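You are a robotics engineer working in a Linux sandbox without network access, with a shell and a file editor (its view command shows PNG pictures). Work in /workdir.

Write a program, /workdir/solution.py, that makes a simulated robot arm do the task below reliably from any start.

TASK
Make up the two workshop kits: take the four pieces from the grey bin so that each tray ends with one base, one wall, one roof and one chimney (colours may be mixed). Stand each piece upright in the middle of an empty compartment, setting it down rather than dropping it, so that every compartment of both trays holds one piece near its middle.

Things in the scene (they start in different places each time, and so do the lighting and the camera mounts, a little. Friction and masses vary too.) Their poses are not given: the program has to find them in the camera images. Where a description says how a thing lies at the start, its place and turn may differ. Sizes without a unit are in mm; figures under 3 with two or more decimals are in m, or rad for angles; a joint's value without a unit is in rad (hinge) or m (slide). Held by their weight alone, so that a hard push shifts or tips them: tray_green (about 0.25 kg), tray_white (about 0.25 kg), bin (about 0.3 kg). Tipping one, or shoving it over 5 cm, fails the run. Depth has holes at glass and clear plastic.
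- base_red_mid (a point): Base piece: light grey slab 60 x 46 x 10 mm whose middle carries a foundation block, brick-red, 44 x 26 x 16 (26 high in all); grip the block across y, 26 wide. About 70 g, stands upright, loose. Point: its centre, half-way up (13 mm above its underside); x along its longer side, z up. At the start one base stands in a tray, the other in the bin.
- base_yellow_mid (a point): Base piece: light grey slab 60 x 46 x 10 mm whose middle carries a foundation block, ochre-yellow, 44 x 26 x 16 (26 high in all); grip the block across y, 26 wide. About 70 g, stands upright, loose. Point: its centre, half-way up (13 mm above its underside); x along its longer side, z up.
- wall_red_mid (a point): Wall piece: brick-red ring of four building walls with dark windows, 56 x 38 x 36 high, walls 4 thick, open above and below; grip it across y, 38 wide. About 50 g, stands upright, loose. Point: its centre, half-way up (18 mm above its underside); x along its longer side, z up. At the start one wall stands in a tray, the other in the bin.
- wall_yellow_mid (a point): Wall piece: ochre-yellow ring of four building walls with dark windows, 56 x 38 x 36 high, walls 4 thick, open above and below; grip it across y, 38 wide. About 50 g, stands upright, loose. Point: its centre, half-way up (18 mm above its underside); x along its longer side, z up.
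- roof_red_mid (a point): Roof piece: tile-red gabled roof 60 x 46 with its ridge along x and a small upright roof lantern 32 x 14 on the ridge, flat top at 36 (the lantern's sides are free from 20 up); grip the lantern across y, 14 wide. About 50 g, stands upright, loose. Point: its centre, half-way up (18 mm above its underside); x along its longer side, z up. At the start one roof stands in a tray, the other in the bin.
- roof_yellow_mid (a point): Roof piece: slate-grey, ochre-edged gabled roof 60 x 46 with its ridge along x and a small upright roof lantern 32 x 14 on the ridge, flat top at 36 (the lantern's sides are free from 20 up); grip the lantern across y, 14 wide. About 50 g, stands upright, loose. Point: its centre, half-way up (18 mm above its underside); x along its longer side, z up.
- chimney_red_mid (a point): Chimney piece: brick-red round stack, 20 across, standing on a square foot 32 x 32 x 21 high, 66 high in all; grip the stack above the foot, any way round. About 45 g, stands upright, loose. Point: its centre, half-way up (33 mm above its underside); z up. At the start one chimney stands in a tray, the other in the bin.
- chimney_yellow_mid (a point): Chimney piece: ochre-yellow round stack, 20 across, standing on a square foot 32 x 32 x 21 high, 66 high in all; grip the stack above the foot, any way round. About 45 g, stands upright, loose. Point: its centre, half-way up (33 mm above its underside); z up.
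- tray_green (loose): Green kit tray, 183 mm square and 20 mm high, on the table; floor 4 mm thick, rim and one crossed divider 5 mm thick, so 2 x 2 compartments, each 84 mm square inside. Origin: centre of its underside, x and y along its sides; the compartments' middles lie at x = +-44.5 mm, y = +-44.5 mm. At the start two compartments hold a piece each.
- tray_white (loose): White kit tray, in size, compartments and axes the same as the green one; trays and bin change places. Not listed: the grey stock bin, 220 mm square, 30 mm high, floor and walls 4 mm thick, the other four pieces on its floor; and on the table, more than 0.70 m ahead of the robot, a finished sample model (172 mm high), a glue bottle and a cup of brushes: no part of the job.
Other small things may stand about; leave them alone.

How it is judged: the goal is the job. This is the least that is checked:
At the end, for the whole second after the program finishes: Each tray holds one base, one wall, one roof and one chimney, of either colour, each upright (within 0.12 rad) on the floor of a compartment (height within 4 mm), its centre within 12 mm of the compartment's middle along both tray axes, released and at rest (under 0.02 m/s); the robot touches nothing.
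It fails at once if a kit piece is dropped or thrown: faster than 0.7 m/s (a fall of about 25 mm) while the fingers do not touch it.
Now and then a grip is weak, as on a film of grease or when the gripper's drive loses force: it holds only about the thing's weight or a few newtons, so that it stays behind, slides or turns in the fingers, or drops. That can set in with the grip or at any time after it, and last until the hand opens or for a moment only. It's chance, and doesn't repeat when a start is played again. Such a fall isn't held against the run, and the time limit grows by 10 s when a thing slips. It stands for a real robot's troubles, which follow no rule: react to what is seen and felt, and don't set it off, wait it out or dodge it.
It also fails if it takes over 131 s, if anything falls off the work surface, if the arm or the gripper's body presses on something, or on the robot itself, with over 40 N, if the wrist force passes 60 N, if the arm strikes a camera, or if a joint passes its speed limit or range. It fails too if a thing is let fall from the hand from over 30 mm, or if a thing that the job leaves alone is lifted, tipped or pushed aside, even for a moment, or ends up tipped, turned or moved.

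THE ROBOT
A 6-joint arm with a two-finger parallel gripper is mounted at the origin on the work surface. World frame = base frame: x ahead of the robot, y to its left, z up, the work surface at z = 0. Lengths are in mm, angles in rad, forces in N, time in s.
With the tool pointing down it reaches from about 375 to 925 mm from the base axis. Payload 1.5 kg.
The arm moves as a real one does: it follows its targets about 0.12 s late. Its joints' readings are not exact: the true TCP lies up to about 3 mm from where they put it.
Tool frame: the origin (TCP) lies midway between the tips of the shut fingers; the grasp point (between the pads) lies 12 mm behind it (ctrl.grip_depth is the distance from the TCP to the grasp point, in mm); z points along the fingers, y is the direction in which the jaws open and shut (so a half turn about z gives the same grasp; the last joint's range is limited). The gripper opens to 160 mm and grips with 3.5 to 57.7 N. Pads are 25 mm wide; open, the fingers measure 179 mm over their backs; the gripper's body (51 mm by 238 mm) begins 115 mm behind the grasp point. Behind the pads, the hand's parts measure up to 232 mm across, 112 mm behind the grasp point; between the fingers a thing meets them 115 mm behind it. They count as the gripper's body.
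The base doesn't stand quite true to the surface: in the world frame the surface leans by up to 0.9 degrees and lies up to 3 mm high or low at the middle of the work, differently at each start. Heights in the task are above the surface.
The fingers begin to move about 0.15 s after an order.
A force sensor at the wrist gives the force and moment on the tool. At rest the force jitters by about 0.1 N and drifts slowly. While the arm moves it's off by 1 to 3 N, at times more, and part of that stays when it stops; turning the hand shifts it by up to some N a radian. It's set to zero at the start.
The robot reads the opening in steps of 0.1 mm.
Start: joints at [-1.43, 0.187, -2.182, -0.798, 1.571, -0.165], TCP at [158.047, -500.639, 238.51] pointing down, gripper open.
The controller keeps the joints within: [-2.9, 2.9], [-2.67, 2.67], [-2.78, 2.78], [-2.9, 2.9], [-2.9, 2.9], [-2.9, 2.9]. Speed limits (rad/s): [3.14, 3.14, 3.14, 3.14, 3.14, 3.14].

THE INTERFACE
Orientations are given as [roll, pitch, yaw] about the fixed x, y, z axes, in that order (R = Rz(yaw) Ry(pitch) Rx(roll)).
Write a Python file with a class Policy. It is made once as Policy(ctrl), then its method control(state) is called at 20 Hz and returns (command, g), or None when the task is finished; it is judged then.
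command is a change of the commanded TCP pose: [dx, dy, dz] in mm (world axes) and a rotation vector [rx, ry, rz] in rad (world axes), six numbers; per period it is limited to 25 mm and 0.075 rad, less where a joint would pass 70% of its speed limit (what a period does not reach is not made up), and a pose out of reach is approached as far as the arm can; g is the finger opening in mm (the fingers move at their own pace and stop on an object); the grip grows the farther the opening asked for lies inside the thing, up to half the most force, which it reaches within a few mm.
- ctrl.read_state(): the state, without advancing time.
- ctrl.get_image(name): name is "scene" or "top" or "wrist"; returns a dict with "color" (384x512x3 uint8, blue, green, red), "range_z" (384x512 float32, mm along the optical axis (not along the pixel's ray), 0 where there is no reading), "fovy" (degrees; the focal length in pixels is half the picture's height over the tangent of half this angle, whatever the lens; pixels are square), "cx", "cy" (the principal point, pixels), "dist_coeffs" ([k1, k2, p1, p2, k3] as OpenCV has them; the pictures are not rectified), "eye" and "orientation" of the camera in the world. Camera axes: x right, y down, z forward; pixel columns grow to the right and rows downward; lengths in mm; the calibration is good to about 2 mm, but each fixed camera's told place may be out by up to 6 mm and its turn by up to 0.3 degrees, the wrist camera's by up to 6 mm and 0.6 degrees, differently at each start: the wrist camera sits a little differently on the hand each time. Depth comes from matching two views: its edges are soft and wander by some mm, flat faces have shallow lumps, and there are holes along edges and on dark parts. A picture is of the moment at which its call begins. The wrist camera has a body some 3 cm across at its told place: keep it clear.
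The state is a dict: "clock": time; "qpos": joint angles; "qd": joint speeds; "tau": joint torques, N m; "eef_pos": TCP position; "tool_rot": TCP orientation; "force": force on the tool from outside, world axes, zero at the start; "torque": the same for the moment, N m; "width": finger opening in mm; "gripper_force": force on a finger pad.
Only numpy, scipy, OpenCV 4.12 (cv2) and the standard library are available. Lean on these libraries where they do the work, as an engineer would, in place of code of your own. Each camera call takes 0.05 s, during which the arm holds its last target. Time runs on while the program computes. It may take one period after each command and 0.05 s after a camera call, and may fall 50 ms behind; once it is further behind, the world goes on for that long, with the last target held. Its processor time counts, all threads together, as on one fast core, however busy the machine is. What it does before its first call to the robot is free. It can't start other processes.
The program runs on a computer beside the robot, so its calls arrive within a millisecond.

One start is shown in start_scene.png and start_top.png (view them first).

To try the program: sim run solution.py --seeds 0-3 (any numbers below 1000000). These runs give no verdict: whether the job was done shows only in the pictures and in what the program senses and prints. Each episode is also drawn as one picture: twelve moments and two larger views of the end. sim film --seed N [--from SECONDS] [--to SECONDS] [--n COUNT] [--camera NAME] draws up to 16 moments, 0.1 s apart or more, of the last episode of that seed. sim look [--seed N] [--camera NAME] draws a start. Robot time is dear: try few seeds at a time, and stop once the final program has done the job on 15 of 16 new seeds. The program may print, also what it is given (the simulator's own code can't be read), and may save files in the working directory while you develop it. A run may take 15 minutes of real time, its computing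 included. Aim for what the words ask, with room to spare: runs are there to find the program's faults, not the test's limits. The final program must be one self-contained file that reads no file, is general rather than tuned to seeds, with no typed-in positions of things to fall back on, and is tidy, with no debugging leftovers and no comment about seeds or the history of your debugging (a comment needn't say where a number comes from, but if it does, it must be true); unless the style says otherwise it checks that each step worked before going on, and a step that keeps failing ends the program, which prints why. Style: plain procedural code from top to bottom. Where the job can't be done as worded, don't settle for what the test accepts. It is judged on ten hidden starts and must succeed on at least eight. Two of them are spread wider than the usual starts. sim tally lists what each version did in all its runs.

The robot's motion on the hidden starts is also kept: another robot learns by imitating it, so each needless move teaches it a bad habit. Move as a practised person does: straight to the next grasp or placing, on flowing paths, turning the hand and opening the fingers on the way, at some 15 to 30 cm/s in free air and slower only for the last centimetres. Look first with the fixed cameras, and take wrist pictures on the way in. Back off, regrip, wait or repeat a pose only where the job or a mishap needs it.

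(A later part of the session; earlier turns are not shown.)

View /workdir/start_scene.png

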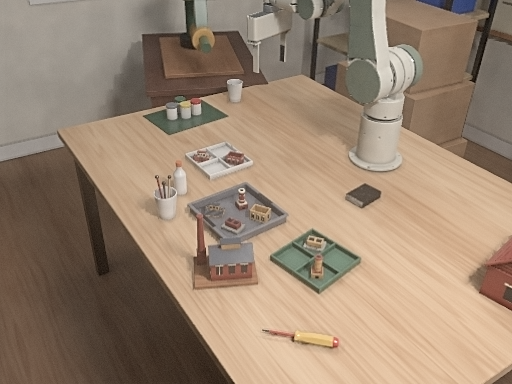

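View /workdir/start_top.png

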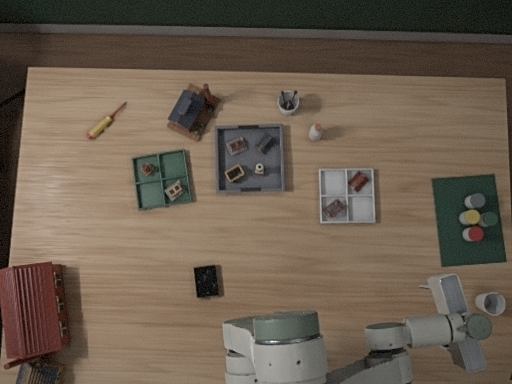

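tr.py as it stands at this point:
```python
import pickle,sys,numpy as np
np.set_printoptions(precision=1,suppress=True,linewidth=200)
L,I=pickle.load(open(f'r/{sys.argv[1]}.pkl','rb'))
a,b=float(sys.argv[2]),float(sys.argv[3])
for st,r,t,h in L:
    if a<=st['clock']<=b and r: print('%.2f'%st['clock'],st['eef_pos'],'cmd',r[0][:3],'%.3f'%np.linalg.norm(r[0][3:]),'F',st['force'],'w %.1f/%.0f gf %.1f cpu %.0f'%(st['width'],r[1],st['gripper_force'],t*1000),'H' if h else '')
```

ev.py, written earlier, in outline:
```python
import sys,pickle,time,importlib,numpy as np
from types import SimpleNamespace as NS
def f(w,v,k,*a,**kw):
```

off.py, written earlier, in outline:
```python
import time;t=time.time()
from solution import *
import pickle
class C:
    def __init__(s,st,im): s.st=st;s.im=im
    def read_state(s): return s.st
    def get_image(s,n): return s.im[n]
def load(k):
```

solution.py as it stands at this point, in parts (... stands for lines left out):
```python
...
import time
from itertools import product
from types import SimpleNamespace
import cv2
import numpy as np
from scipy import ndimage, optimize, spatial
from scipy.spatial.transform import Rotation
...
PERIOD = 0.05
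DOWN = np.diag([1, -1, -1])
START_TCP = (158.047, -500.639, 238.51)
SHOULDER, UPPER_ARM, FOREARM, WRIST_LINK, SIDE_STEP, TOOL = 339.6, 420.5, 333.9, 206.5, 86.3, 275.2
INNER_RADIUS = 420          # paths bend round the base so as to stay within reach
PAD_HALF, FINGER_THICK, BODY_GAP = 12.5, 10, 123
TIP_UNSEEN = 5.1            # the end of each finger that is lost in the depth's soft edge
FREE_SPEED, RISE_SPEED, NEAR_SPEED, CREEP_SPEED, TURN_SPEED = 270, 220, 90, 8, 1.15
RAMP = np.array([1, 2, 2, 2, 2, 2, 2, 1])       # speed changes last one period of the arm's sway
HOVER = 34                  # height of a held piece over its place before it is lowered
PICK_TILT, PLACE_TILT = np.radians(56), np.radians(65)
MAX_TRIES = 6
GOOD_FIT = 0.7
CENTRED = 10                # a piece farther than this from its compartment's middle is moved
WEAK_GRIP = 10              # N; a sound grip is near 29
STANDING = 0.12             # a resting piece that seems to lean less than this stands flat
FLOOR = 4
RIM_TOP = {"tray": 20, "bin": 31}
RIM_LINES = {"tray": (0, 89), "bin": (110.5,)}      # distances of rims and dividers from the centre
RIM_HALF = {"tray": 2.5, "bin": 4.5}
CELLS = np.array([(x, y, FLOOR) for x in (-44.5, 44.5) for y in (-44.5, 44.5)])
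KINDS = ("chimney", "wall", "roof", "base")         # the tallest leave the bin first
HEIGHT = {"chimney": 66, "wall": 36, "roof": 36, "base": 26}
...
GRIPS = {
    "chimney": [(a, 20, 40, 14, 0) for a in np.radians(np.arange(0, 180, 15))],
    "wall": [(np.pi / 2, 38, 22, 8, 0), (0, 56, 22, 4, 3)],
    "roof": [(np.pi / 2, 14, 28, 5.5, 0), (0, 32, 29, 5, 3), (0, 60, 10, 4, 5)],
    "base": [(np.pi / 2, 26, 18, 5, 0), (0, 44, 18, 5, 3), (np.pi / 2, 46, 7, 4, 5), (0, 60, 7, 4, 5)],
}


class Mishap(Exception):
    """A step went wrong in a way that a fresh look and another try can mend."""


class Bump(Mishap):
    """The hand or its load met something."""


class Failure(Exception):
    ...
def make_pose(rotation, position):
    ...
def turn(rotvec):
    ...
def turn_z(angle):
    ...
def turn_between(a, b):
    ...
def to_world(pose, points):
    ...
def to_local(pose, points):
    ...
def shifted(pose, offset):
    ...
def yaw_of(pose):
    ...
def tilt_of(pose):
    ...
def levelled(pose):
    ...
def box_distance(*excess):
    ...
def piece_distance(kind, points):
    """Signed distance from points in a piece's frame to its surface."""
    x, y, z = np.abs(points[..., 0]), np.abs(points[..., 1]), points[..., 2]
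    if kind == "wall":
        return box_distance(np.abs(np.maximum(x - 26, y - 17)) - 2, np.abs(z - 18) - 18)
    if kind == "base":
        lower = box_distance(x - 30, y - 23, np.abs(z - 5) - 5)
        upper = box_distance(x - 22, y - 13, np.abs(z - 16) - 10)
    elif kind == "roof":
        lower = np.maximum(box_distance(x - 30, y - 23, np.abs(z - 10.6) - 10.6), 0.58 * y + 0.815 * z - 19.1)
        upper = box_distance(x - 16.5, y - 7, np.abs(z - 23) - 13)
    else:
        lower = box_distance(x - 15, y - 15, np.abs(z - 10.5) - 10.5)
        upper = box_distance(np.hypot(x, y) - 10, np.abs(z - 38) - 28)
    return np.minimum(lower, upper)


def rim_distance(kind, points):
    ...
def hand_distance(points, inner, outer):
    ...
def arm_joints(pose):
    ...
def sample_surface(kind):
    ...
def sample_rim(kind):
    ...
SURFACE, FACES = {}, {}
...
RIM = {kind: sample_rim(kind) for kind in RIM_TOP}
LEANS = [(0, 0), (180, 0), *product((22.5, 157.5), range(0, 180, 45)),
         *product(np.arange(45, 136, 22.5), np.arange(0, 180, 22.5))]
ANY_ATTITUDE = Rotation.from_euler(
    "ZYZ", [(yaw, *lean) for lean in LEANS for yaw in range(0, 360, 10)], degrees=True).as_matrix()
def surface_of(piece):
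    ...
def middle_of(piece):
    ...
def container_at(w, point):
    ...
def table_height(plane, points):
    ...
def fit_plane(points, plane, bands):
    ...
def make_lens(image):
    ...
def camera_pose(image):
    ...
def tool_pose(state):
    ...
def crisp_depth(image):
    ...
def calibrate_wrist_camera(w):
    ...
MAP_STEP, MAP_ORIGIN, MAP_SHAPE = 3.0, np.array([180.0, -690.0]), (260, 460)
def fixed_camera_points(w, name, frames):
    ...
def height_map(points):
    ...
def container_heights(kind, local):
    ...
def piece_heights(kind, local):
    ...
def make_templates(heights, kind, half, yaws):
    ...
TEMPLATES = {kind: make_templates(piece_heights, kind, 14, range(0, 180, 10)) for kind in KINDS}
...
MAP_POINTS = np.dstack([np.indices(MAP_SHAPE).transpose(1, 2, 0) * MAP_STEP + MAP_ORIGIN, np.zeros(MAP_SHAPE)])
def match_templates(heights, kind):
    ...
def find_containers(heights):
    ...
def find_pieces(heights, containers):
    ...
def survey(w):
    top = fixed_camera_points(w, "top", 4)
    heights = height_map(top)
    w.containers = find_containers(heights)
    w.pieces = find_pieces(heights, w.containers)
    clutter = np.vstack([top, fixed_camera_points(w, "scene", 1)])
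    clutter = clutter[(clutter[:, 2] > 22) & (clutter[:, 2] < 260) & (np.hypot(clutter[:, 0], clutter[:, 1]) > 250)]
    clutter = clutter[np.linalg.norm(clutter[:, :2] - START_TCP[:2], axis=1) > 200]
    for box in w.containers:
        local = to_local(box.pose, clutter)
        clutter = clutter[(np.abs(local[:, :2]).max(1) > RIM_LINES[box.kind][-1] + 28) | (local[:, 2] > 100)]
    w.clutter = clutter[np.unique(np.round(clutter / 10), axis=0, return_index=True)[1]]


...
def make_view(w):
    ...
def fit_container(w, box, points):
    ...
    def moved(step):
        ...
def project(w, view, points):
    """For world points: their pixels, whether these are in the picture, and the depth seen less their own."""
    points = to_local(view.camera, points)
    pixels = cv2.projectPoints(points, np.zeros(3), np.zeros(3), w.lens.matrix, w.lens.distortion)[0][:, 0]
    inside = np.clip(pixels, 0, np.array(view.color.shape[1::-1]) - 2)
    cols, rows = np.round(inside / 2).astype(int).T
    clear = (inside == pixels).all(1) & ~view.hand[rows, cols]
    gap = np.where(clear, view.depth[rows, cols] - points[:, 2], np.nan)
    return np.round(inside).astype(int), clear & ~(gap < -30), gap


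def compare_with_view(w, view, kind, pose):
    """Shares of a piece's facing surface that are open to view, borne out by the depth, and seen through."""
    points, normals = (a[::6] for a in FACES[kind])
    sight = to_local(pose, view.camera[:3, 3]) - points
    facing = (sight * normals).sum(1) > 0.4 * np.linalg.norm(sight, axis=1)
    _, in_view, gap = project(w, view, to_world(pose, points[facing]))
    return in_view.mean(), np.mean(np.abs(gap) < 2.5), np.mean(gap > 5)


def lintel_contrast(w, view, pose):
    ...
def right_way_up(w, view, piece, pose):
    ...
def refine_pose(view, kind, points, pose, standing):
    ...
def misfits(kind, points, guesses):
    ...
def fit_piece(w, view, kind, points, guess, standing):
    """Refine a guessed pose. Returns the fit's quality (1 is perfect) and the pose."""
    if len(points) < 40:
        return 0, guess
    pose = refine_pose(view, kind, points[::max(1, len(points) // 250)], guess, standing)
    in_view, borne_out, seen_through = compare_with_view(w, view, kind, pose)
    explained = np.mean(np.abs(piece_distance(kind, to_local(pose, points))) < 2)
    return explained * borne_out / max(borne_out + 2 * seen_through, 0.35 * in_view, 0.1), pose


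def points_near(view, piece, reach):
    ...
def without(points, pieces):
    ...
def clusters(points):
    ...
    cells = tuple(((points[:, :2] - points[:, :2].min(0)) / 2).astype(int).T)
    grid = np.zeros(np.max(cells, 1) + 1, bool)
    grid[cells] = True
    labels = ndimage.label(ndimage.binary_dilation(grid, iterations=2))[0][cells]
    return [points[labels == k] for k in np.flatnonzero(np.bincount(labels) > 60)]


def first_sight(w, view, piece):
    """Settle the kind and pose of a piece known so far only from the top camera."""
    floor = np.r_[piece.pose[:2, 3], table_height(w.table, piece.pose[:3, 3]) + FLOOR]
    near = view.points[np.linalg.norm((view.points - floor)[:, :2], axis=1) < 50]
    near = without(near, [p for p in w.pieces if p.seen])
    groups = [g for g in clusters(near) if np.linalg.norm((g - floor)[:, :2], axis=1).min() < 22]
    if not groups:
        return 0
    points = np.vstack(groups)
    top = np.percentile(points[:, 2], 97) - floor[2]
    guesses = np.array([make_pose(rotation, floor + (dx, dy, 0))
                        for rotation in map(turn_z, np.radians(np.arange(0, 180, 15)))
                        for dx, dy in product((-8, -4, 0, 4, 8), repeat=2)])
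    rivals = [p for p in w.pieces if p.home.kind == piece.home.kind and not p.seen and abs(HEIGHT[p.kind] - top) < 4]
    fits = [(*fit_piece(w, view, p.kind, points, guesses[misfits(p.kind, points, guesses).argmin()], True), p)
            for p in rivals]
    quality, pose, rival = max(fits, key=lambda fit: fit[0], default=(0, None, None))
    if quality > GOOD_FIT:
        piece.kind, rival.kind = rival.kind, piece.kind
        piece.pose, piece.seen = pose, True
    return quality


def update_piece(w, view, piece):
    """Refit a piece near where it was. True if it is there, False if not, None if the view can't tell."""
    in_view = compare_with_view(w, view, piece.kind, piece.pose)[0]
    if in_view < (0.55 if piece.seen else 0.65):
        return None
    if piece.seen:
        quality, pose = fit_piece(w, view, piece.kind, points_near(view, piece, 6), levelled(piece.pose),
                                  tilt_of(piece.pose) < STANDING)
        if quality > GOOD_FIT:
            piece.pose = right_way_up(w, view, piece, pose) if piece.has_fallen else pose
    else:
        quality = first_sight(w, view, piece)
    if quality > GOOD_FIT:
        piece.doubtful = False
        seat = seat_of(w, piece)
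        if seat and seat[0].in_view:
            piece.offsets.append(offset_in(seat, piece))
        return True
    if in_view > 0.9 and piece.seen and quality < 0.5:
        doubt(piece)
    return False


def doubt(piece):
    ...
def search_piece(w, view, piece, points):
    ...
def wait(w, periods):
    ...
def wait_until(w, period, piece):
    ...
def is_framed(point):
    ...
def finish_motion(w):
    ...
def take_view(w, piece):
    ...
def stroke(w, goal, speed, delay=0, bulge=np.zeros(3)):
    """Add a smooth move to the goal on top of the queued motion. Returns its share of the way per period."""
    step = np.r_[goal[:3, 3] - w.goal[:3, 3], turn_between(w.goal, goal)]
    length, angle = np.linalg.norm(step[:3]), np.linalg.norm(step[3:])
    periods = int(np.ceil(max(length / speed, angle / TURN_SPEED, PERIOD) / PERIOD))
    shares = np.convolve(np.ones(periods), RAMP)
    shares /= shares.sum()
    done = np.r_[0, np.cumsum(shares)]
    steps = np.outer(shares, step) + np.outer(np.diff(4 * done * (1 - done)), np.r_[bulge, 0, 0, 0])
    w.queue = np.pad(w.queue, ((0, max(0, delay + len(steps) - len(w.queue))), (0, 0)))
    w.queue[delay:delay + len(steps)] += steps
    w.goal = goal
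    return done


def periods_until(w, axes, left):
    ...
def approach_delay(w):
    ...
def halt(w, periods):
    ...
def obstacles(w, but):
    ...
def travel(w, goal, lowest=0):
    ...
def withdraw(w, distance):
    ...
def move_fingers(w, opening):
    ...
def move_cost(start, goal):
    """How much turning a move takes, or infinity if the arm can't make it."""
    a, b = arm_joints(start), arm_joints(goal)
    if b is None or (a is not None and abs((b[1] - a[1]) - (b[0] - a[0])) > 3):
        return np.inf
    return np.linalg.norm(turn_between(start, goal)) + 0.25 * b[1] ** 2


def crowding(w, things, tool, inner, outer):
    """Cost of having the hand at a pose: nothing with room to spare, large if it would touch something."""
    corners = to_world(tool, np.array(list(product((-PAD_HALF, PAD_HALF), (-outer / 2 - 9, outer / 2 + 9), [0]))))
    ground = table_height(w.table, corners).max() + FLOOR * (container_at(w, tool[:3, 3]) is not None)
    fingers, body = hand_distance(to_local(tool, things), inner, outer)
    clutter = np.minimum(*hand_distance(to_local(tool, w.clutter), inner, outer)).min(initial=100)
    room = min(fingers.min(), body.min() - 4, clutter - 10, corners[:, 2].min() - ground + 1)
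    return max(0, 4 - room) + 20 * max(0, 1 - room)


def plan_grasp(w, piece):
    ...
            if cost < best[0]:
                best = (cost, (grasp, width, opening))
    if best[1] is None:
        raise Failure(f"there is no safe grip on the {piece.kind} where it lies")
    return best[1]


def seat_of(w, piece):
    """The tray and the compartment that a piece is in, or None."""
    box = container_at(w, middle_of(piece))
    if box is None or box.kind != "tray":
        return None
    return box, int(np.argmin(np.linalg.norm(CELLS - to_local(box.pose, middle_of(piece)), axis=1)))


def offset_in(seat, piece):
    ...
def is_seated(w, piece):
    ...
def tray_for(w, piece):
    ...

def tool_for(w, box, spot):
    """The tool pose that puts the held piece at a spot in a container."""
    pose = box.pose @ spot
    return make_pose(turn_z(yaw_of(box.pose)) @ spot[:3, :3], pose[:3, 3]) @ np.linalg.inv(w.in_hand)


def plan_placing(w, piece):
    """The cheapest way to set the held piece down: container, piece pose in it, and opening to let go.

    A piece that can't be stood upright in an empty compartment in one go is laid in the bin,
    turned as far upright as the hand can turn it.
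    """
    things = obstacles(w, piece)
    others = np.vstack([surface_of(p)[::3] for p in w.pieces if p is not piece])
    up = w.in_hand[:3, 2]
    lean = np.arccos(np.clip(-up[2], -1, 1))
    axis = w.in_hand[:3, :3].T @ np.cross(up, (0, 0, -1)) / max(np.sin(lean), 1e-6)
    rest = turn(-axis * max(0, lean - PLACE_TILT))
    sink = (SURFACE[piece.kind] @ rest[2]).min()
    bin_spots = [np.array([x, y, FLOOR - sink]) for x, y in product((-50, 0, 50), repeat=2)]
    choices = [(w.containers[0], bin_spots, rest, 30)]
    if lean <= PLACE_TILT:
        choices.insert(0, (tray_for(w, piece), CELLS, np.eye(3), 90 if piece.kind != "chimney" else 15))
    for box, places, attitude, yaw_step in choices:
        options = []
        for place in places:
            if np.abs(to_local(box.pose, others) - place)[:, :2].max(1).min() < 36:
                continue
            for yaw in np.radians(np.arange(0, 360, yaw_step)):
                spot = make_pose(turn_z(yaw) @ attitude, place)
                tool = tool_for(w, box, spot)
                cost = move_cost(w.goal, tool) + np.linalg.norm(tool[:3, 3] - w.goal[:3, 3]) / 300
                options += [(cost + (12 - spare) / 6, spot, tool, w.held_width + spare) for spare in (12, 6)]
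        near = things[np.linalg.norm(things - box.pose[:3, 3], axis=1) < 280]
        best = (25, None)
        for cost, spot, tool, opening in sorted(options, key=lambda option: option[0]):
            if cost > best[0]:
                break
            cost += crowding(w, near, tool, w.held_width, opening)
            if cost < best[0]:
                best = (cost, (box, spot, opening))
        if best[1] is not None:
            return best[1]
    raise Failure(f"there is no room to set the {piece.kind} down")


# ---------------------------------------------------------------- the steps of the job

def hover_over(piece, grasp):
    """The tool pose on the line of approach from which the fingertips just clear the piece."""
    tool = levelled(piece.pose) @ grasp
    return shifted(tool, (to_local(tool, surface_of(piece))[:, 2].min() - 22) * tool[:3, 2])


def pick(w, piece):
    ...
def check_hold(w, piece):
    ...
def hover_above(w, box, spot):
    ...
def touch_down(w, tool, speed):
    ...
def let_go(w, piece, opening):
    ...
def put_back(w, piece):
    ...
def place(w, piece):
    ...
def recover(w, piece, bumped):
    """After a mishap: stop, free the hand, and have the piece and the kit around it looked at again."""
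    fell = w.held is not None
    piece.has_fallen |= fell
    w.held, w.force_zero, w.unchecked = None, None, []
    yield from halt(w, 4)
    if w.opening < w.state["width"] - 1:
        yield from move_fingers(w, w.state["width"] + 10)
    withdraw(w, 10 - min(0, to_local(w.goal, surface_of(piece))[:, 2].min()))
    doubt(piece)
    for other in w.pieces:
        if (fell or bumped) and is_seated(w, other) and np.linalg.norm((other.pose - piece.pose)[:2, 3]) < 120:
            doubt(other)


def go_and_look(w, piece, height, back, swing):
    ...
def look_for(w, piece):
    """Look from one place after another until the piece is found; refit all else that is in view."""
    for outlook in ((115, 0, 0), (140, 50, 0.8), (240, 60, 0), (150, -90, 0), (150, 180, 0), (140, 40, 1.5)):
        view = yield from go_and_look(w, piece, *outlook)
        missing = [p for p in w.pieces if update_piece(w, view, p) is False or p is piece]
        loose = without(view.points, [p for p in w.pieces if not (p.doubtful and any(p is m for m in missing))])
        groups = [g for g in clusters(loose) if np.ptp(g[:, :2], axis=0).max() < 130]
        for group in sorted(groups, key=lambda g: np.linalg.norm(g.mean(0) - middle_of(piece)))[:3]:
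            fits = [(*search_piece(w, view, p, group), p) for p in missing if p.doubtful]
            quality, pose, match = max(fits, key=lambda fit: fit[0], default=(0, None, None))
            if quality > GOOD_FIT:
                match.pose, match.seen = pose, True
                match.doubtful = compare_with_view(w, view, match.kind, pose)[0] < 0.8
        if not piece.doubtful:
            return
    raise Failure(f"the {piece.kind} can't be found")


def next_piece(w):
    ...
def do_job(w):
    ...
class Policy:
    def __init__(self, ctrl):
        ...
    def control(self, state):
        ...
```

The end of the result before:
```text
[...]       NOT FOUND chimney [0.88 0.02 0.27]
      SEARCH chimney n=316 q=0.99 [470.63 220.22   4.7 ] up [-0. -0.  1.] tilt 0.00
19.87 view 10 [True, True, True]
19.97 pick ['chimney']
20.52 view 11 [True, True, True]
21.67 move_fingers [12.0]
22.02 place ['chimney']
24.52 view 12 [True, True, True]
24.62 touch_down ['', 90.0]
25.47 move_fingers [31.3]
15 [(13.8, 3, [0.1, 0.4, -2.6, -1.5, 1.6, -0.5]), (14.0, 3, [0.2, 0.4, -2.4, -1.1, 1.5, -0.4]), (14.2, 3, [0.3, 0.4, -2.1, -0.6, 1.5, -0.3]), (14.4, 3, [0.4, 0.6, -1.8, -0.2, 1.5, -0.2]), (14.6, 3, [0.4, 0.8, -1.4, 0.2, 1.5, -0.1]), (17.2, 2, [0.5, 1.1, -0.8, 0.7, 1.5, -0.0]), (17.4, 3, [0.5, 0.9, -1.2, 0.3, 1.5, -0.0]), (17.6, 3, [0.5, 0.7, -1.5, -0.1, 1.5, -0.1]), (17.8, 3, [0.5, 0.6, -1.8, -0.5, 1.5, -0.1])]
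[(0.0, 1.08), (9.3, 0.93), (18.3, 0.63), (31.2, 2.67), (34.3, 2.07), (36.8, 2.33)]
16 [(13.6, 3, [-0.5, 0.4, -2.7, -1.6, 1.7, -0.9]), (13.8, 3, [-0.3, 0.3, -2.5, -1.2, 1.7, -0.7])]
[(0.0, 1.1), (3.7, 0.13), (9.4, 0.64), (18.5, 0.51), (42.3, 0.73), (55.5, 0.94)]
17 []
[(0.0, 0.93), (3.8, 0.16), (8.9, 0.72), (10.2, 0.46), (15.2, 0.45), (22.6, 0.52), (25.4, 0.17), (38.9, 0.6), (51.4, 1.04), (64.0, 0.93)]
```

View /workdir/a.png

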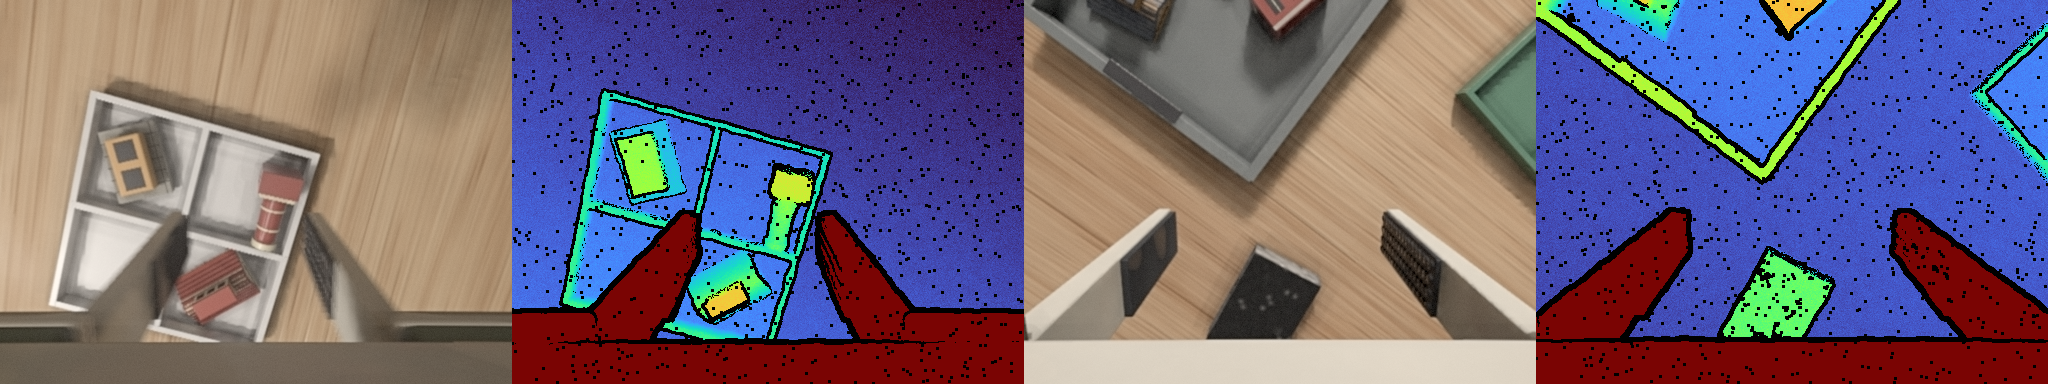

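```bash
cd /workdir; python3 tr.py 17 13.4 14.0 | cut -c1-110; cat edh.py - > ed9.py <<'E'
between("# Grips:","\n\nclass Mishap",'''# Grips: direction of closing about the piece's z, width, height of the gripped part's middle, how far the
# fingertips pass that middle at best and at least, and a cost that keeps the spare grips for mishaps.
GRIPS = {
    "chimney": [(angle, 20, 40, 14, 1, 0) for angle in range(0, 180, 15)]
               + [(0, 32, 11, 3, -8, 4), (90, 32, 11, 3, -8, 4)],
    "wall": [(90, 38, 22, 8, -6, 0), (0, 56, 22, 4, -6, 3)],
    "roof": [(90, 14, 28, 5.5, -2, 0), (0, 33, 29, 5, -2, 3), (0, 60, 10, 4, -4, 5)],
    "base": [(90, 26, 18, 5, -2, 0), (0, 44, 18, 5, -2, 3), (90, 46, 6, 4, -4, 5), (0, 60, 6, 4, -4, 5)],
}
''')
rep("box_distance(x - 15, y - 15,","box_distance(x - 15.5, y - 15.5,")
rep("    w.clutter = clutter[np.unique","    clutter = clutter[spatial.cKDTree(clutter).query(clutter, 5)[0][:, -1] < 9]\n    w.clutter = clutter[np.unique")
rep("whether these are in the picture,","whether these are clear of frame and hand,")
rep("clear & ~(gap < -30), gap","clear, gap")
rep('''    _, in_view, gap = project(w, view, to_world(pose, points[facing]))
    return in_view.mean(),''','''    points, sight = points[facing], sight[facing]
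    _, clear, gap = project(w, view, to_world(pose, points))
    seen = points - sight * (gap / np.linalg.norm(sight, axis=1))[:, None]
    behind_other = (gap < -15) & (piece_distance(kind, seen) > 8)
    return np.mean(clear & ~behind_other),''')
rep("    in_view = compare_with_view(w, view, piece.kind, piece.pose)[0]\n","    in_view, _, seen_through = compare_with_view(w, view, piece.kind, piece.pose)\n")
rep("    if in_view > 0.9 and piece.seen and quality < 0.5:","    if piece.seen and quality < 0.5 and seen_through > 0.25:")
rep("    return explained * borne_out / max","    if np.min(to_world(pose, SURFACE[kind])[:, 2]) < table_height(w.table, pose[:3, 3]) - 4:\n        return 0, pose\n    return explained * borne_out / max")
rep("        groups = [g for g in clusters(loose) if np.ptp(g[:, :2], axis=0).max() < 130]\n",
"        groups = [g for g in clusters(loose) if np.ptp(g[:, :2], axis=0).max() < 130 and not is_clutter(w, g)]\n")
rep("def first_sight",'''def is_clutter(w, points):
    """Whether a group of points lies where something that is no part of the job stood at the start."""
    return np.median(spatial.cKDTree(w.clutter[:, :2]).query(points[::10, :2])[0]) < 8


def first_sight''')
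rep("np.linalg.norm(step[3:])\n","np.linalg.norm(step[3:] * (2, 2, 1))     # tilting works the arm harder\n")
between("def crowding","def seat_of",'''def surroundings(w, piece, point, radius):
    """The known things that the hand could touch near a point, and the clutter that it could."""
    things = obstacles(w, piece)
    things = things[(np.linalg.norm(things - point, axis=1) < radius) | (things[:, 2] > 50)]
    return things, w.clutter[np.linalg.norm(w.clutter - point, axis=1) < radius + 250]


def crowding(w, around, tool, inner, outer):
    """Cost of having the hand at a pose: nothing with room to spare, infinite if it would touch something."""
    corners = to_world(tool, np.array(list(product((-PAD_HALF, PAD_HALF), (-outer / 2 - 9, outer / 2 + 9), [0]))))
    ground = table_height(w.table, corners).max() + FLOOR * (container_at(w, tool[:3, 3]) is not None)
    room = corners[:, 2].min() - ground
    for points, finger_margin, body_margin in zip(around, (0, 10), (4, 10)):
        if room > 1 and len(points):
            fingers, body = hand_distance(to_local(tool, points), inner, outer)
            room = min(room, fingers.min() - finger_margin, body.min() - body_margin)
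    return max(0, 4 - room) if room > 1 else np.inf


def plan_grasp(w, piece):
    """The cheapest way to take a piece: tool pose in the piece's frame, gripped width and opening."""
    pose = levelled(piece.pose)
    standing = tilt_of(pose) < STANDING
    leans = [0] if standing else np.radians(np.arange(-180, 180, 7.5))
    backs = (0, 2, 4, 5.5, 7, 10, 13)[piece.tries > 2:]      # shallower grips, to keep clear of things below
    options = []
    for (angle, width, height, deepest, shallowest, cost), flip, lean in product(GRIPS[piece.kind], (-90, 90), leans):
        rotation = turn_z(np.radians(angle + flip)) @ turn([0, np.pi + lean, 0])
        tilt = np.arccos(np.clip(-pose[2, :3] @ rotation[:, 2], -1, 1))
        if tilt <= PICK_TILT:
            cost += 3 * (tilt ** 2 + lean ** 2) + 10 * (abs(lean) > PLACE_TILT - 0.05)
            cost += move_cost(w.goal, pose @ make_pose(rotation, (0, 0, height)))
            for back, aside, spare in product(backs, (0,) if standing else (0, -6, 6), (16, 11, 7)):
                if deepest - back >= shallowest:
                    options.append((cost + back / 6 + abs(aside) / 4 + (16 - spare) / 6,
                                    rotation, height, (aside, 0, deepest - back), width, width + spare))
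    around = surroundings(w, piece, pose[:3, 3], 160)
    best = (np.inf, None)
    for cost, rotation, height, offset, width, opening in sorted(options, key=lambda option: option[0]):
        if cost >= best[0]:
            break
        grasp = make_pose(rotation, (0, 0, height) + rotation @ offset)
        own = to_local(grasp, SURFACE[piece.kind])
        if hand_distance(own[np.abs(own[:, 1]) > width / 2 + 1.5], width, opening)[0].min(initial=9) > 1.5:
            cost += crowding(w, around, pose @ grasp, width, opening)
            if cost < best[0] and arm_joints(pose @ grasp) is not None:
                best = (cost, (grasp, width, opening))
    if best[1] is None:
        raise Failure(f"there is no safe grip on the {piece.kind} where it lies")
    return best[1]


''')
between("def plan_placing","\n\n# ---------------------------------------------------------------- the steps",'''def placings(w, piece):
    """Ways to set the held piece down, best first: container, places in it, attitude, and step in yaw.

    A piece that can't be stood in an empty compartment in one go is laid in the bin,
    turned as far upright as the hand can turn it, to be taken again.
    """
    up = w.in_hand[:3, 2]
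    lean = np.arccos(np.clip(-up[2], -1, 1))
    if lean <= PLACE_TILT:
        yield tray_for(w, piece), CELLS, np.eye(3), 15 if piece.kind == "chimney" else 90
    axis = w.in_hand[:3, :3].T @ np.cross(up, (0, 0, -1)) / max(np.sin(lean), 1e-6)
    for hand_tilt in np.linspace(min(lean, PLACE_TILT), 0, 5):
        attitude = turn(-axis * (lean - hand_tilt))
        height = FLOOR - (SURFACE[piece.kind] @ attitude[2]).min()
        yield w.containers[0], np.array(list(product((-50, 0, 50), (-50, 0, 50), [height]))), attitude, 30


def plan_placing(w, piece):
    """The cheapest way to set the held piece down: container, piece pose in it, and opening to let go."""
    others = np.vstack([surface_of(p)[::3] for p in w.pieces if p is not piece])
    for box, places, attitude, yaw_step in placings(w, piece):
        options = []
        for place in places:
            if np.abs(to_local(box.pose, others) - place)[:, :2].max(1).min() < 36:
                continue
            for yaw in np.radians(np.arange(0, 360, yaw_step)):
                spot = make_pose(turn_z(yaw) @ attitude, place)
                tool = tool_for(w, box, spot)
                cost = move_cost(w.goal, tool) + np.linalg.norm(tool[:3, 3] - w.goal[:3, 3]) / 300
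                if box.kind == "bin":       # leave it room to settle in
                    cost += np.abs(spot[:2, 3] + 30 * spot[:2, 2]).max() / 25
                options += [(cost + (12 - spare) / 6, spot, tool, w.held_width + spare) for spare in (12, 6)]
        around = surroundings(w, piece, box.pose[:3, 3], 220)
        best = (np.inf, None)
        for cost, spot, tool, opening in sorted(options, key=lambda option: option[0]):
            if cost >= best[0]:
                break
            cost += crowding(w, around, tool, w.held_width, opening)
            if cost < best[0]:
                best = (cost, (box, spot, opening))
        if best[1] is not None:
            return best[1]
    raise Failure(f"there is no room to set the {piece.kind} down")
''')
rep("    piece.has_fallen |= fell\n","    if fell:        # it flies on a little the way the hand was going\n        piece.pose, piece.has_fallen = shifted(piece.pose, 4 * w.queue[:1, :3].sum(0) * (1, 1, 0)), True\n")
open('solution.py','w').write(s)
E
python3 ed9.py
cat > o8.py <<'E'
import sys;sys.argv=['','solution']
from ev import *
import off
for k,i,kind in((14,3,'chimney'),(15,13,'wall'),(15,15,'wall')):
    sn=pickle.load(open(f'r/{k}.pkl','rb'))[1][i];w=world(sn);v=S.make_view(w);w.clutter=off.load(0).clutter;w.clutter=w.clutter[w.clutter[:,0]<300];w.goal=v.tool
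    p=[p for p in w.pieces if p.kind==kind and p.home.kind=='bin'][0]
    for g in S.clusters(S.without(v.points,[q for q in w.pieces if q is not p])):
        q,pose=S.search_piece(w,v,p,g);print(k,i,len(g),S.is_clutter(w,g),q,S.compare_with_view(w,v,kind,pose))
        if q>.9:
            p.pose=pose;t=time.process_time();gr,wd,op=S.plan_grasp(w,p);T=pose@gr;print(wd,op,gr[:3,3],'tool z',T[:3,2],T[:3,3],time.process_time()-t)
            w.goal=T;w.in_hand=np.linalg.inv(gr);w.held_width=wd
            for b in w.containers:
                for o in w.pieces:
                    if np.allclose(o.home.pose,b.pose,atol=8): o.home=b
            t=time.process_time();b,sp,op=S.plan_placing(w,p);print(b.kind,sp[:3,3],S.tilt_of(sp),S.tool_for(w,b,sp)[:3,2],time.process_time()-t)
E
OMP_NUM_THREADS=1 python3 o8.py
```

```text
13.40 [571.6  30.4  24.7] cmd [0. 0. 0.] 0.000 F [-0.2  0.1 -0. ] w 36.0/12 gf 0.0 cpu 0 
13.45 [571.7  30.3  24.8] cmd [0. 0. 0.] 0.000 F [-0.1  0.2  0.3] w 31.6/12 gf 0.0 cpu 0 
13.50 [571.6  30.4  24.7] cmd [0. 0. 0.] 0.000 F [-0.2  0.1 -0.2] w 23.5/12 gf 0.0 cpu 0 
13.55 [571.7  30.3  24.8] cmd [0. 0. 0.] 0.000 F [-0.1  0.3 -0.2] w 18.8/12 gf 28.8 cpu 0 
13.60 [571.7  30.3  24.8] cmd [0.  0.  0.7] 0.000 F [-0.   0.1 -0.1] w 18.8/12 gf 28.8 cpu 11 H
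13.65 [571.7  30.3  24.8] cmd [0.  0.  2.2] 0.000 F [-0.1  0.2  0. ] w 18.8/12 gf 28.8 cpu 0 H
13.70 [571.6  30.3  24.8] cmd [0.  0.  3.6] 0.000 F [ 0.1  0.1 -0.4] w 18.8/12 gf 28.8 cpu 0 H
13.75 [571.6  30.3  25.1] cmd [0. 0. 5.] 0.000 F [-0.3 -0.1 -1.2] w 18.8/12 gf 28.8 cpu 0 H
13.80 [571.5  30.2  26.6] cmd [0.  0.  6.5] 0.000 F [ 0.2 -0.  -1.6] w 18.8/12 gf 28.8 cpu 0 H
13.85 [571.3  30.3  29.7] cmd [0.  0.  7.9] 0.000 F [ 0.1 -0.5 -1.6] w 18.8/12 gf 28.8 cpu 0 H
13.90 [571.1  30.3  34.4] cmd [0.  0.  9.3] 0.000 F [ 0.5  0.2 -1.7] w 18.8/12 gf 28.8 cpu 0 H
13.95 [571.3  30.3  41. ] cmd [0. 0. 8.] 0.000 F [ 0.4  0.2 -1.4] w 14.7/12 gf 0.0 cpu 0 
14.00 [571.3  30.3  48.6] cmd [0. 0. 6.] 0.000 F [ 0.5  0.5 -1.2] w 12.9/12 gf 0.0 cpu 0 
import 0.00014138221740722656
14 3 486 False 0.9938271604938271 (np.float64(1.0), np.float64(0.823728813559322), np.float64(0.0))
32 48 [-9.06  0.    9.3 ] tool z [-0.02 -0.6  -0.8 ] [484.28 -91.9   25.96] 0.25698894400000016
bin [-50.  50.   4.] 0.0 [-0.12  0.86 -0.5 ] 0.01642083800000016
15 13 858 False 0.9941724941724942 (np.float64(1.0), np.float64(0.4804964539007092), np.float64(0.0))
56 72 [-0.   -3.17 19.56] tool z [-0.13 -0.6  -0.79] [453.99 331.01  17.01] 0.00806599600000002
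bin [  0. -50.   4.] 0.0 [-0.02  0.79 -0.61] 0.009384453000000015
15 13 75 False 0.026365348399246705 (np.float64(0.9759036144578314), np.float64(0.08433734939759036), np.float64(0.5975903614457831))
15 15 292 True 0.24535225048923676 (np.float64(0.6268382352941176), np.float64(0.21323529411764705), np.float64(0.14705882352941177))
15 15 357 False 0.9943977591036415 (np.float64(1.0), np.float64(0.4432624113475177), np.float64(0.0))
56 72 [-0.    2.83 19.17] tool z [-0.16 -0.68 -0.71] [452.74 331.09  17.15] 0.008934567000000726
bin [  0. -50.   4.] 0.0 [-0.02  0.71 -0.71] 0.009821965999999627
```

```bash
cd /workdir; cat solution.py dbg_tail.py inj.py > dbgi.py; sim run dbgi.py --seeds 15-18 | cut -c1-220
```

```text
seed 15: ran (58.9 s, 2.8 s of it while the program computed)
  peaks (forces smoothed over 0.04 s; joint_speed as a share of its limit): {'wrist_N': 7.79, 'joint_speed': 0.45}
  printed:
    4.5 inject chimney [ 420.93 -321.72   75.68]
    5.0 s: the chimney slipped out of the fingers
    20.4 inject wall [577.58 -94.45  61.15]
    21.1 s: planning afresh where to put the wall
    21.7 s: the wall slipped out of the fingers
    31.9 inject roof [ 525.35 -432.83   95.56]
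    32.4 s: the roof slipped out of the fingers
    48.2 inject base [ 433.95 -200.02   76.1 ]
    48.7 s: the base slipped out of the fingers
    both kits are complete
    chimney/bin (2, [2.8, -1.9, 0.0]) t0.00; roof/bin (1, [2.2, 0.2, -0.1]) t0.00; base/bin (1, [0.7, 0.1, 0.0]) t0.00; wall/bin (2, [0.2, 0.3, -0.1]) t0.02
    wall/tray (1, [-2.1, -0.4, -0.2]) t0.00; chimney/tray (1, [5.1, 2.2, 0.1]) t0.00; roof/tray (2, [3.8, -2.8, 0.0]) t0.00; base/tray (2, [3.7, 1.2, 0.2]) t0.01
    log 18
seed 16: stopped at 78.87 s: the arm or the gripper's body pressed on something with over 40 N (arm forearm on sanding_sponge_near5_c0) (78.87 s, 2.74 s of it while the program computed)
  peaks (forces smoothed over 0.04 s; joint_speed as a share of its limit): {'wrist_N': 7.28, 'joint_speed': 0.43}
  printed:
    6.0 s: the grip on the chimney is weak; putting it back
    10.7 inject wall [491.1   -2.48  27.19]
    10.9 s: the grip on the wall is weak; putting it back
    11.2 s: the wall slipped out of the fingers
    21.3 inject chimney [499.94 127.14  87.93]
    21.8 s: the chimney slipped out of the fingers
    27.5 s: the chimney slipped out of the fingers
    51.6 inject roof [450.35 220.2  119.16]
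    52.1 s: the roof slipped out of the fingers
    67.7 inject base [561.29 193.12 104.85]
    68.2 s: the base slipped out of the fingers
seed 17: ran (82.81 s, 2.81 s of it while the program computed)
  peaks (forces smoothed over 0.04 s; joint_speed as a share of its limit): {'wrist_N': 5.52, 'joint_speed': 0.37}
  printed:
    4.5 inject chimney [ 471.65 -272.81   79.61]
    5.0 s: the chimney slipped out of the fingers
    19.6 inject wall [ 409.93 -174.1   101.5 ]
    20.1 s: the wall slipped out of the fingers
    33.3 inject roof [ 460.96 -206.17  115.12]
    33.8 s: the roof slipped out of the fingers
    58.1 inject base [ 448.78 -184.24  104.92]
    58.6 s: the base slipped out of the fingers
    both kits are complete
    chimney/bin (2, [1.2, -0.3, -0.3]) t0.00; roof/bin (2, [4.1, 1.4, -0.5]) t0.00; base/bin (1, [0.3, -0.8, 0.1]) t0.00; wall/bin (1, [1.5, -0.4, 0.0]) t0.00
    roof/tray (1, [0.4, -5.8, 0.0]) t0.00; chimney/tray (1, [4.4, 2.6, -0.1]) t0.00; base/tray (2, [4.1, 0.9, -0.1]) t0.00; wall/tray (2, [0.5, 1.8, -0.1]) t0.00
    log 19
seed 18: stopped at 15.56 s: the arm or the gripper's body pressed on something with over 40 N (arm forearm on sanding_sponge_near5_c0) (15.56 s, 0.89 s of it while the program computed)
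  peaks (forces smoothed over 0.04 s; joint_speed as a share of its limit): {'wrist_N': 5.74, 'joint_speed': 0.46}
  printed:
    4.5 inject chimney [ 453.44 -454.18  117.61]
    5.0 s: the chimney slipped out of the fingers
    14.2 s: planning afresh where to put the chimney
seed 15 drawn, picture: /workdir/pics/film_37_15.png
seed 16 drawn, picture: /workdir/pics/film_37_16.png
seed 17 drawn, picture: /workdir/pics/film_37_17.png
seed 18 drawn, picture: /workdir/pics/film_37_18.png
4 run
```

```bash
cd /workdir; sim film --seed 18 --from 10 --to 15.5 --n 12; ls r | tail -30 | tr '\n' ' '; cat > o9.py <<'E'
import pickle,numpy as np
np.set_printoptions(precision=2,suppress=True)
for k in (12,13,15,16,17,18,19):
    L=pickle.load(open(f'r/{k}.pkl','rb'))[0];q=np.array([s['qpos'] for s,*_ in L]);a2=q[:,1];a3=a2-q[:,2]
    z=339.6+420.5*np.cos(a2)+333.9*np.cos(a3);r=420.5*np.sin(a2)+333.9*np.sin(a3);i=z.argmin();print(k,round(z[i]),round(r[i]),q[i],L[i][0]['clock'],q[:,3].min(),q[:,2].min())
E
python3 o9.py
```

```text
picture: /workdir/pics/part_0_18.png
13.pkl 13.txt 14.pkl 14.txt 15.pkl 15.txt 16.pkl 16.txt 17.pkl 17.txt 18.pkl 18.txt 19.pkl 19.txt 2.pkl 2.txt 3.pkl 3.txt 4.pkl 4.txt 5.pkl 5.txt 6.pkl 6.txt 7.pkl 7.txt 8.pkl 8.txt 9.pkl 9.txt 12 248 176 [-0.03  1.16 -2.66 -2.37  1.68 -0.79] 11.3 -2.373661500305333 -2.733192798012285
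13 248 204 [ 0.14  1.08 -2.58 -2.24  1.64 -0.47] 11.675 -2.2395645702178144 -2.6450792079223033
15 250 199 [ 0.06  1.09 -2.6  -2.25  1.65 -0.61] 12.5583 -2.2498030571759533 -2.6731660192835265
16 248 161 [-0.57  1.21 -2.7  -2.48  1.83 -1.08] 12.4833 -2.476106090676493 -2.781196989746718
17 241 248 [-0.26  1.03 -2.46 -2.17  1.66 -0.34] 57.4083 -2.167340057549303 -2.5434463792250286
18 187 223 [-0.27  1.26 -2.44 -2.32  0.92  0.9 ] 9.6333 -2.317300856892269 -2.5999176618608755
19 115 262 [-0.35  1.4  -2.22 -2.44  0.8   1.03] 45.4583 -2.529099125129811 -2.6962127248443264
```

View /workdir/pics/part_0_18.png

```bash
cd /workdir; f(){ grep -v -e " q=\(0.9\|1\).*yaw" $1 | cut -c1-120; }; f r/19.txt | sed -n '/place ..roof/,$p' | head -60;  f r/18.txt | sed -n '/place ..wall/,$p' | head -30
```

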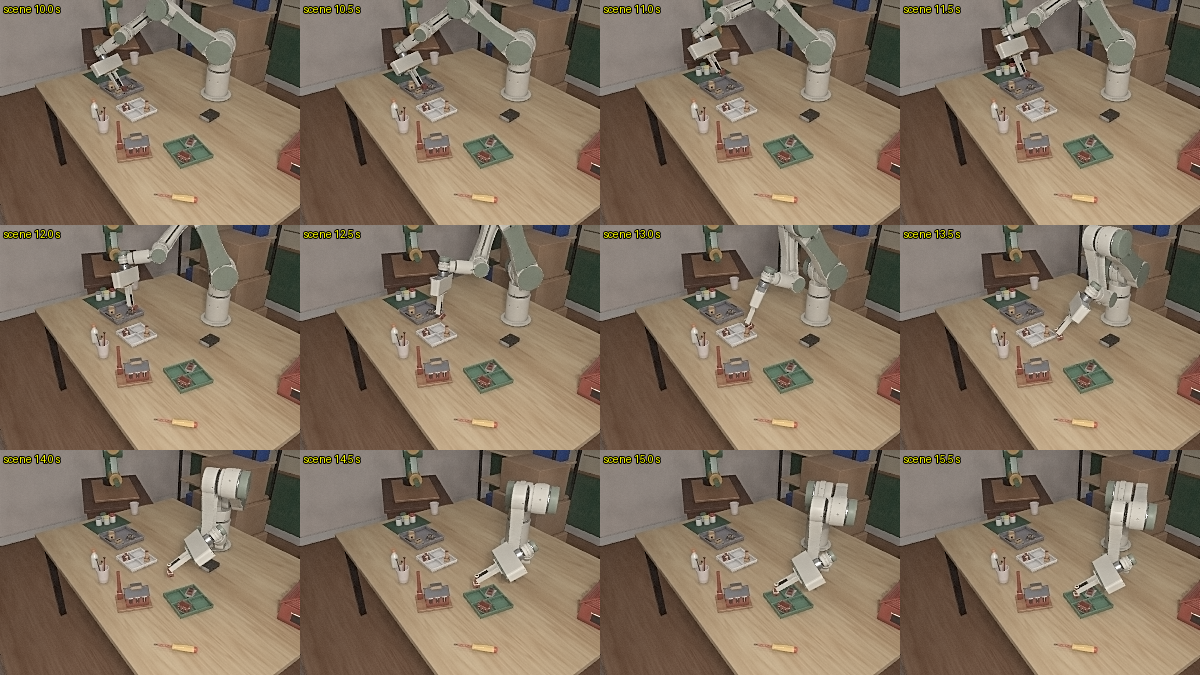

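```text
31.68 place ['roof']
33.78 recover ['roof', 0.0]
34.13 look_for ['roof']
35.38 view 14 [True, True, True]
      fit roof n=0 q=0.00 [ 505.38 -123.86   92.96] yaw 0.26 tilt 0.00 d=[0. 0. 0.]
      NOT FOUND roof [1.   0.   0.87]
      SEARCH roof n=800 q=1.00 [ 512.79 -153.69   22.32] up [ 0.08 -0.86 -0.51] tilt 2.11
35.48 pick ['roof']
38.76 view 15 [True, True, True]
      NOT FOUND roof [0.99 0.14 0.  ]
      fit wall n=88 q=0.73 [490.82 233.99   6.81] yaw 3.06 tilt 0.00 d=[-0.91  0.67 -0.02]
39.76 move_fingers [52.0]
40.11 place ['roof']
43.86 view 16 [True, True, True]
43.96 touch_down ['', 90.0]
45.11 move_fingers [71.8]
45.46 view 17 [True, True, True]
45.56 pick ['roof']
48.26 view 18 [True, True, True]
49.11 move_fingers [6.0]
49.46 place ['roof']
51.36 view 19 [True, True, True]
51.46 touch_down ['', 90.0]
52.66 move_fingers [25.8]
53.01 view 20 [True, True, True]
53.11 pick ['base']
55.21 view 21 [True, True, True]
56.11 move_fingers [18.0]
56.46 place ['base']
58.56 recover ['base', 0.0]
58.91 look_for ['base']
60.11 view 22 [True, True, True]
      fit base n=0 q=0.00 [441.44 -91.87  92.07] yaw 2.97 tilt 0.00 d=[0. 0. 0.]
      NOT FOUND base [1.   0.   0.85]
      SEARCH base n=861 q=1.00 [382.24 -79.74  24.84] up [ 0.01  0.01 -1.  ] tilt 3.13
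60.21 pick ['base']
63.01 view 23 [True, True, True]
64.01 move_fingers [52.0]
64.36 place ['base']
68.61 view 24 [True, True, True]
68.71 touch_down ['', 90.0]
69.71 move_fingers [71.8]
70.06 view 25 [True, True, True]
      fit base n=477 q=0.00 [ 409.14 -329.95   12.08] yaw -0.99 tilt 1.00 d=[ 0.21 -0.24 -9.59]
      NOT FOUND base [1.   0.   0.89]
70.16 look_for ['base']
73.01 view 26 [True, True, True]
      fit base n=310 q=0.03 [ 400.03 -332.82   15.94] yaw -1.06 tilt 0.90 d=[-13.2   -4.9   -4.64]
      NOT FOUND base [1.  0.  0.9]
      SEARCH base n=889 q=0.99 [ 399.9  -337.     -0.16] up [-0.   -0.02  1.  ] tilt 0.02
73.11 pick ['base']
75.11 view 27 [True, True, True]
75.96 move_fingers [18.0]
76.31 place ['base']
79.36 view 28 [True, True, True]
79.46 touch_down ['', 90.0]
80.41 move_fingers [37.8]
80.76 view 29 [True, True, True]
18.93 place ['wall']
20.68 view 8 [True, False, True]
      fit wall n=623 q=0.69 [590.13 -35.73  25.02] yaw 1.42 tilt 0.51 d=[ -2.95  -4.44 -22.66]
      SEARCH wall n=1162 q=1.00 [591.78 -38.85  18.36] up [0.04 0.46 0.89] tilt 0.48
21.69 recover ['wall', 0.0]
22.04 look_for ['wall']
22.74 view 9 [True, False, True]
      fit wall n=71 q=0.00 [598.42 -16.92  40.39] yaw 1.00 tilt 0.00 d=[ 5.02 14.08 -6.75]
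      NOT FOUND wall [1.   0.   0.77]
      SEARCH wall n=536 q=1.00 [604.98 -11.16   9.59] up [-0.09  0.28  0.95] tilt 0.30
22.84 pick ['wall']
24.10 view 10 [True, False, True]
25.10 move_fingers [30.0]
25.45 place ['wall']
26.50 view 11 [True, False, True]
26.60 touch_down ['', 90.0]
27.40 move_fingers [49.9]
27.75 view 12 [True, False, True]
27.85 pick ['roof']
30.05 view 13 [True, False, True]
30.90 move_fingers [6.0]
31.25 place ['roof']
32.40 recover ['roof', 0.0]
32.75 look_for ['roof']
33.95 view 14 [True, False, True]
      fit roof n=0 q=0.00 [ 524.97 -374.06   91.35] yaw 0.03 tilt 0.00 d=[0. 0. 0.]
      NOT FOUND roof [1.   0.   0.96]
      SEARCH roof n=821 q=1.00 [ 515.75 -421.16   -4.49] up [ 0.   -0.02  1.  ] tilt 0.02
34.05 pick ['roof']
35.55 view 15 [True, False, True]
```

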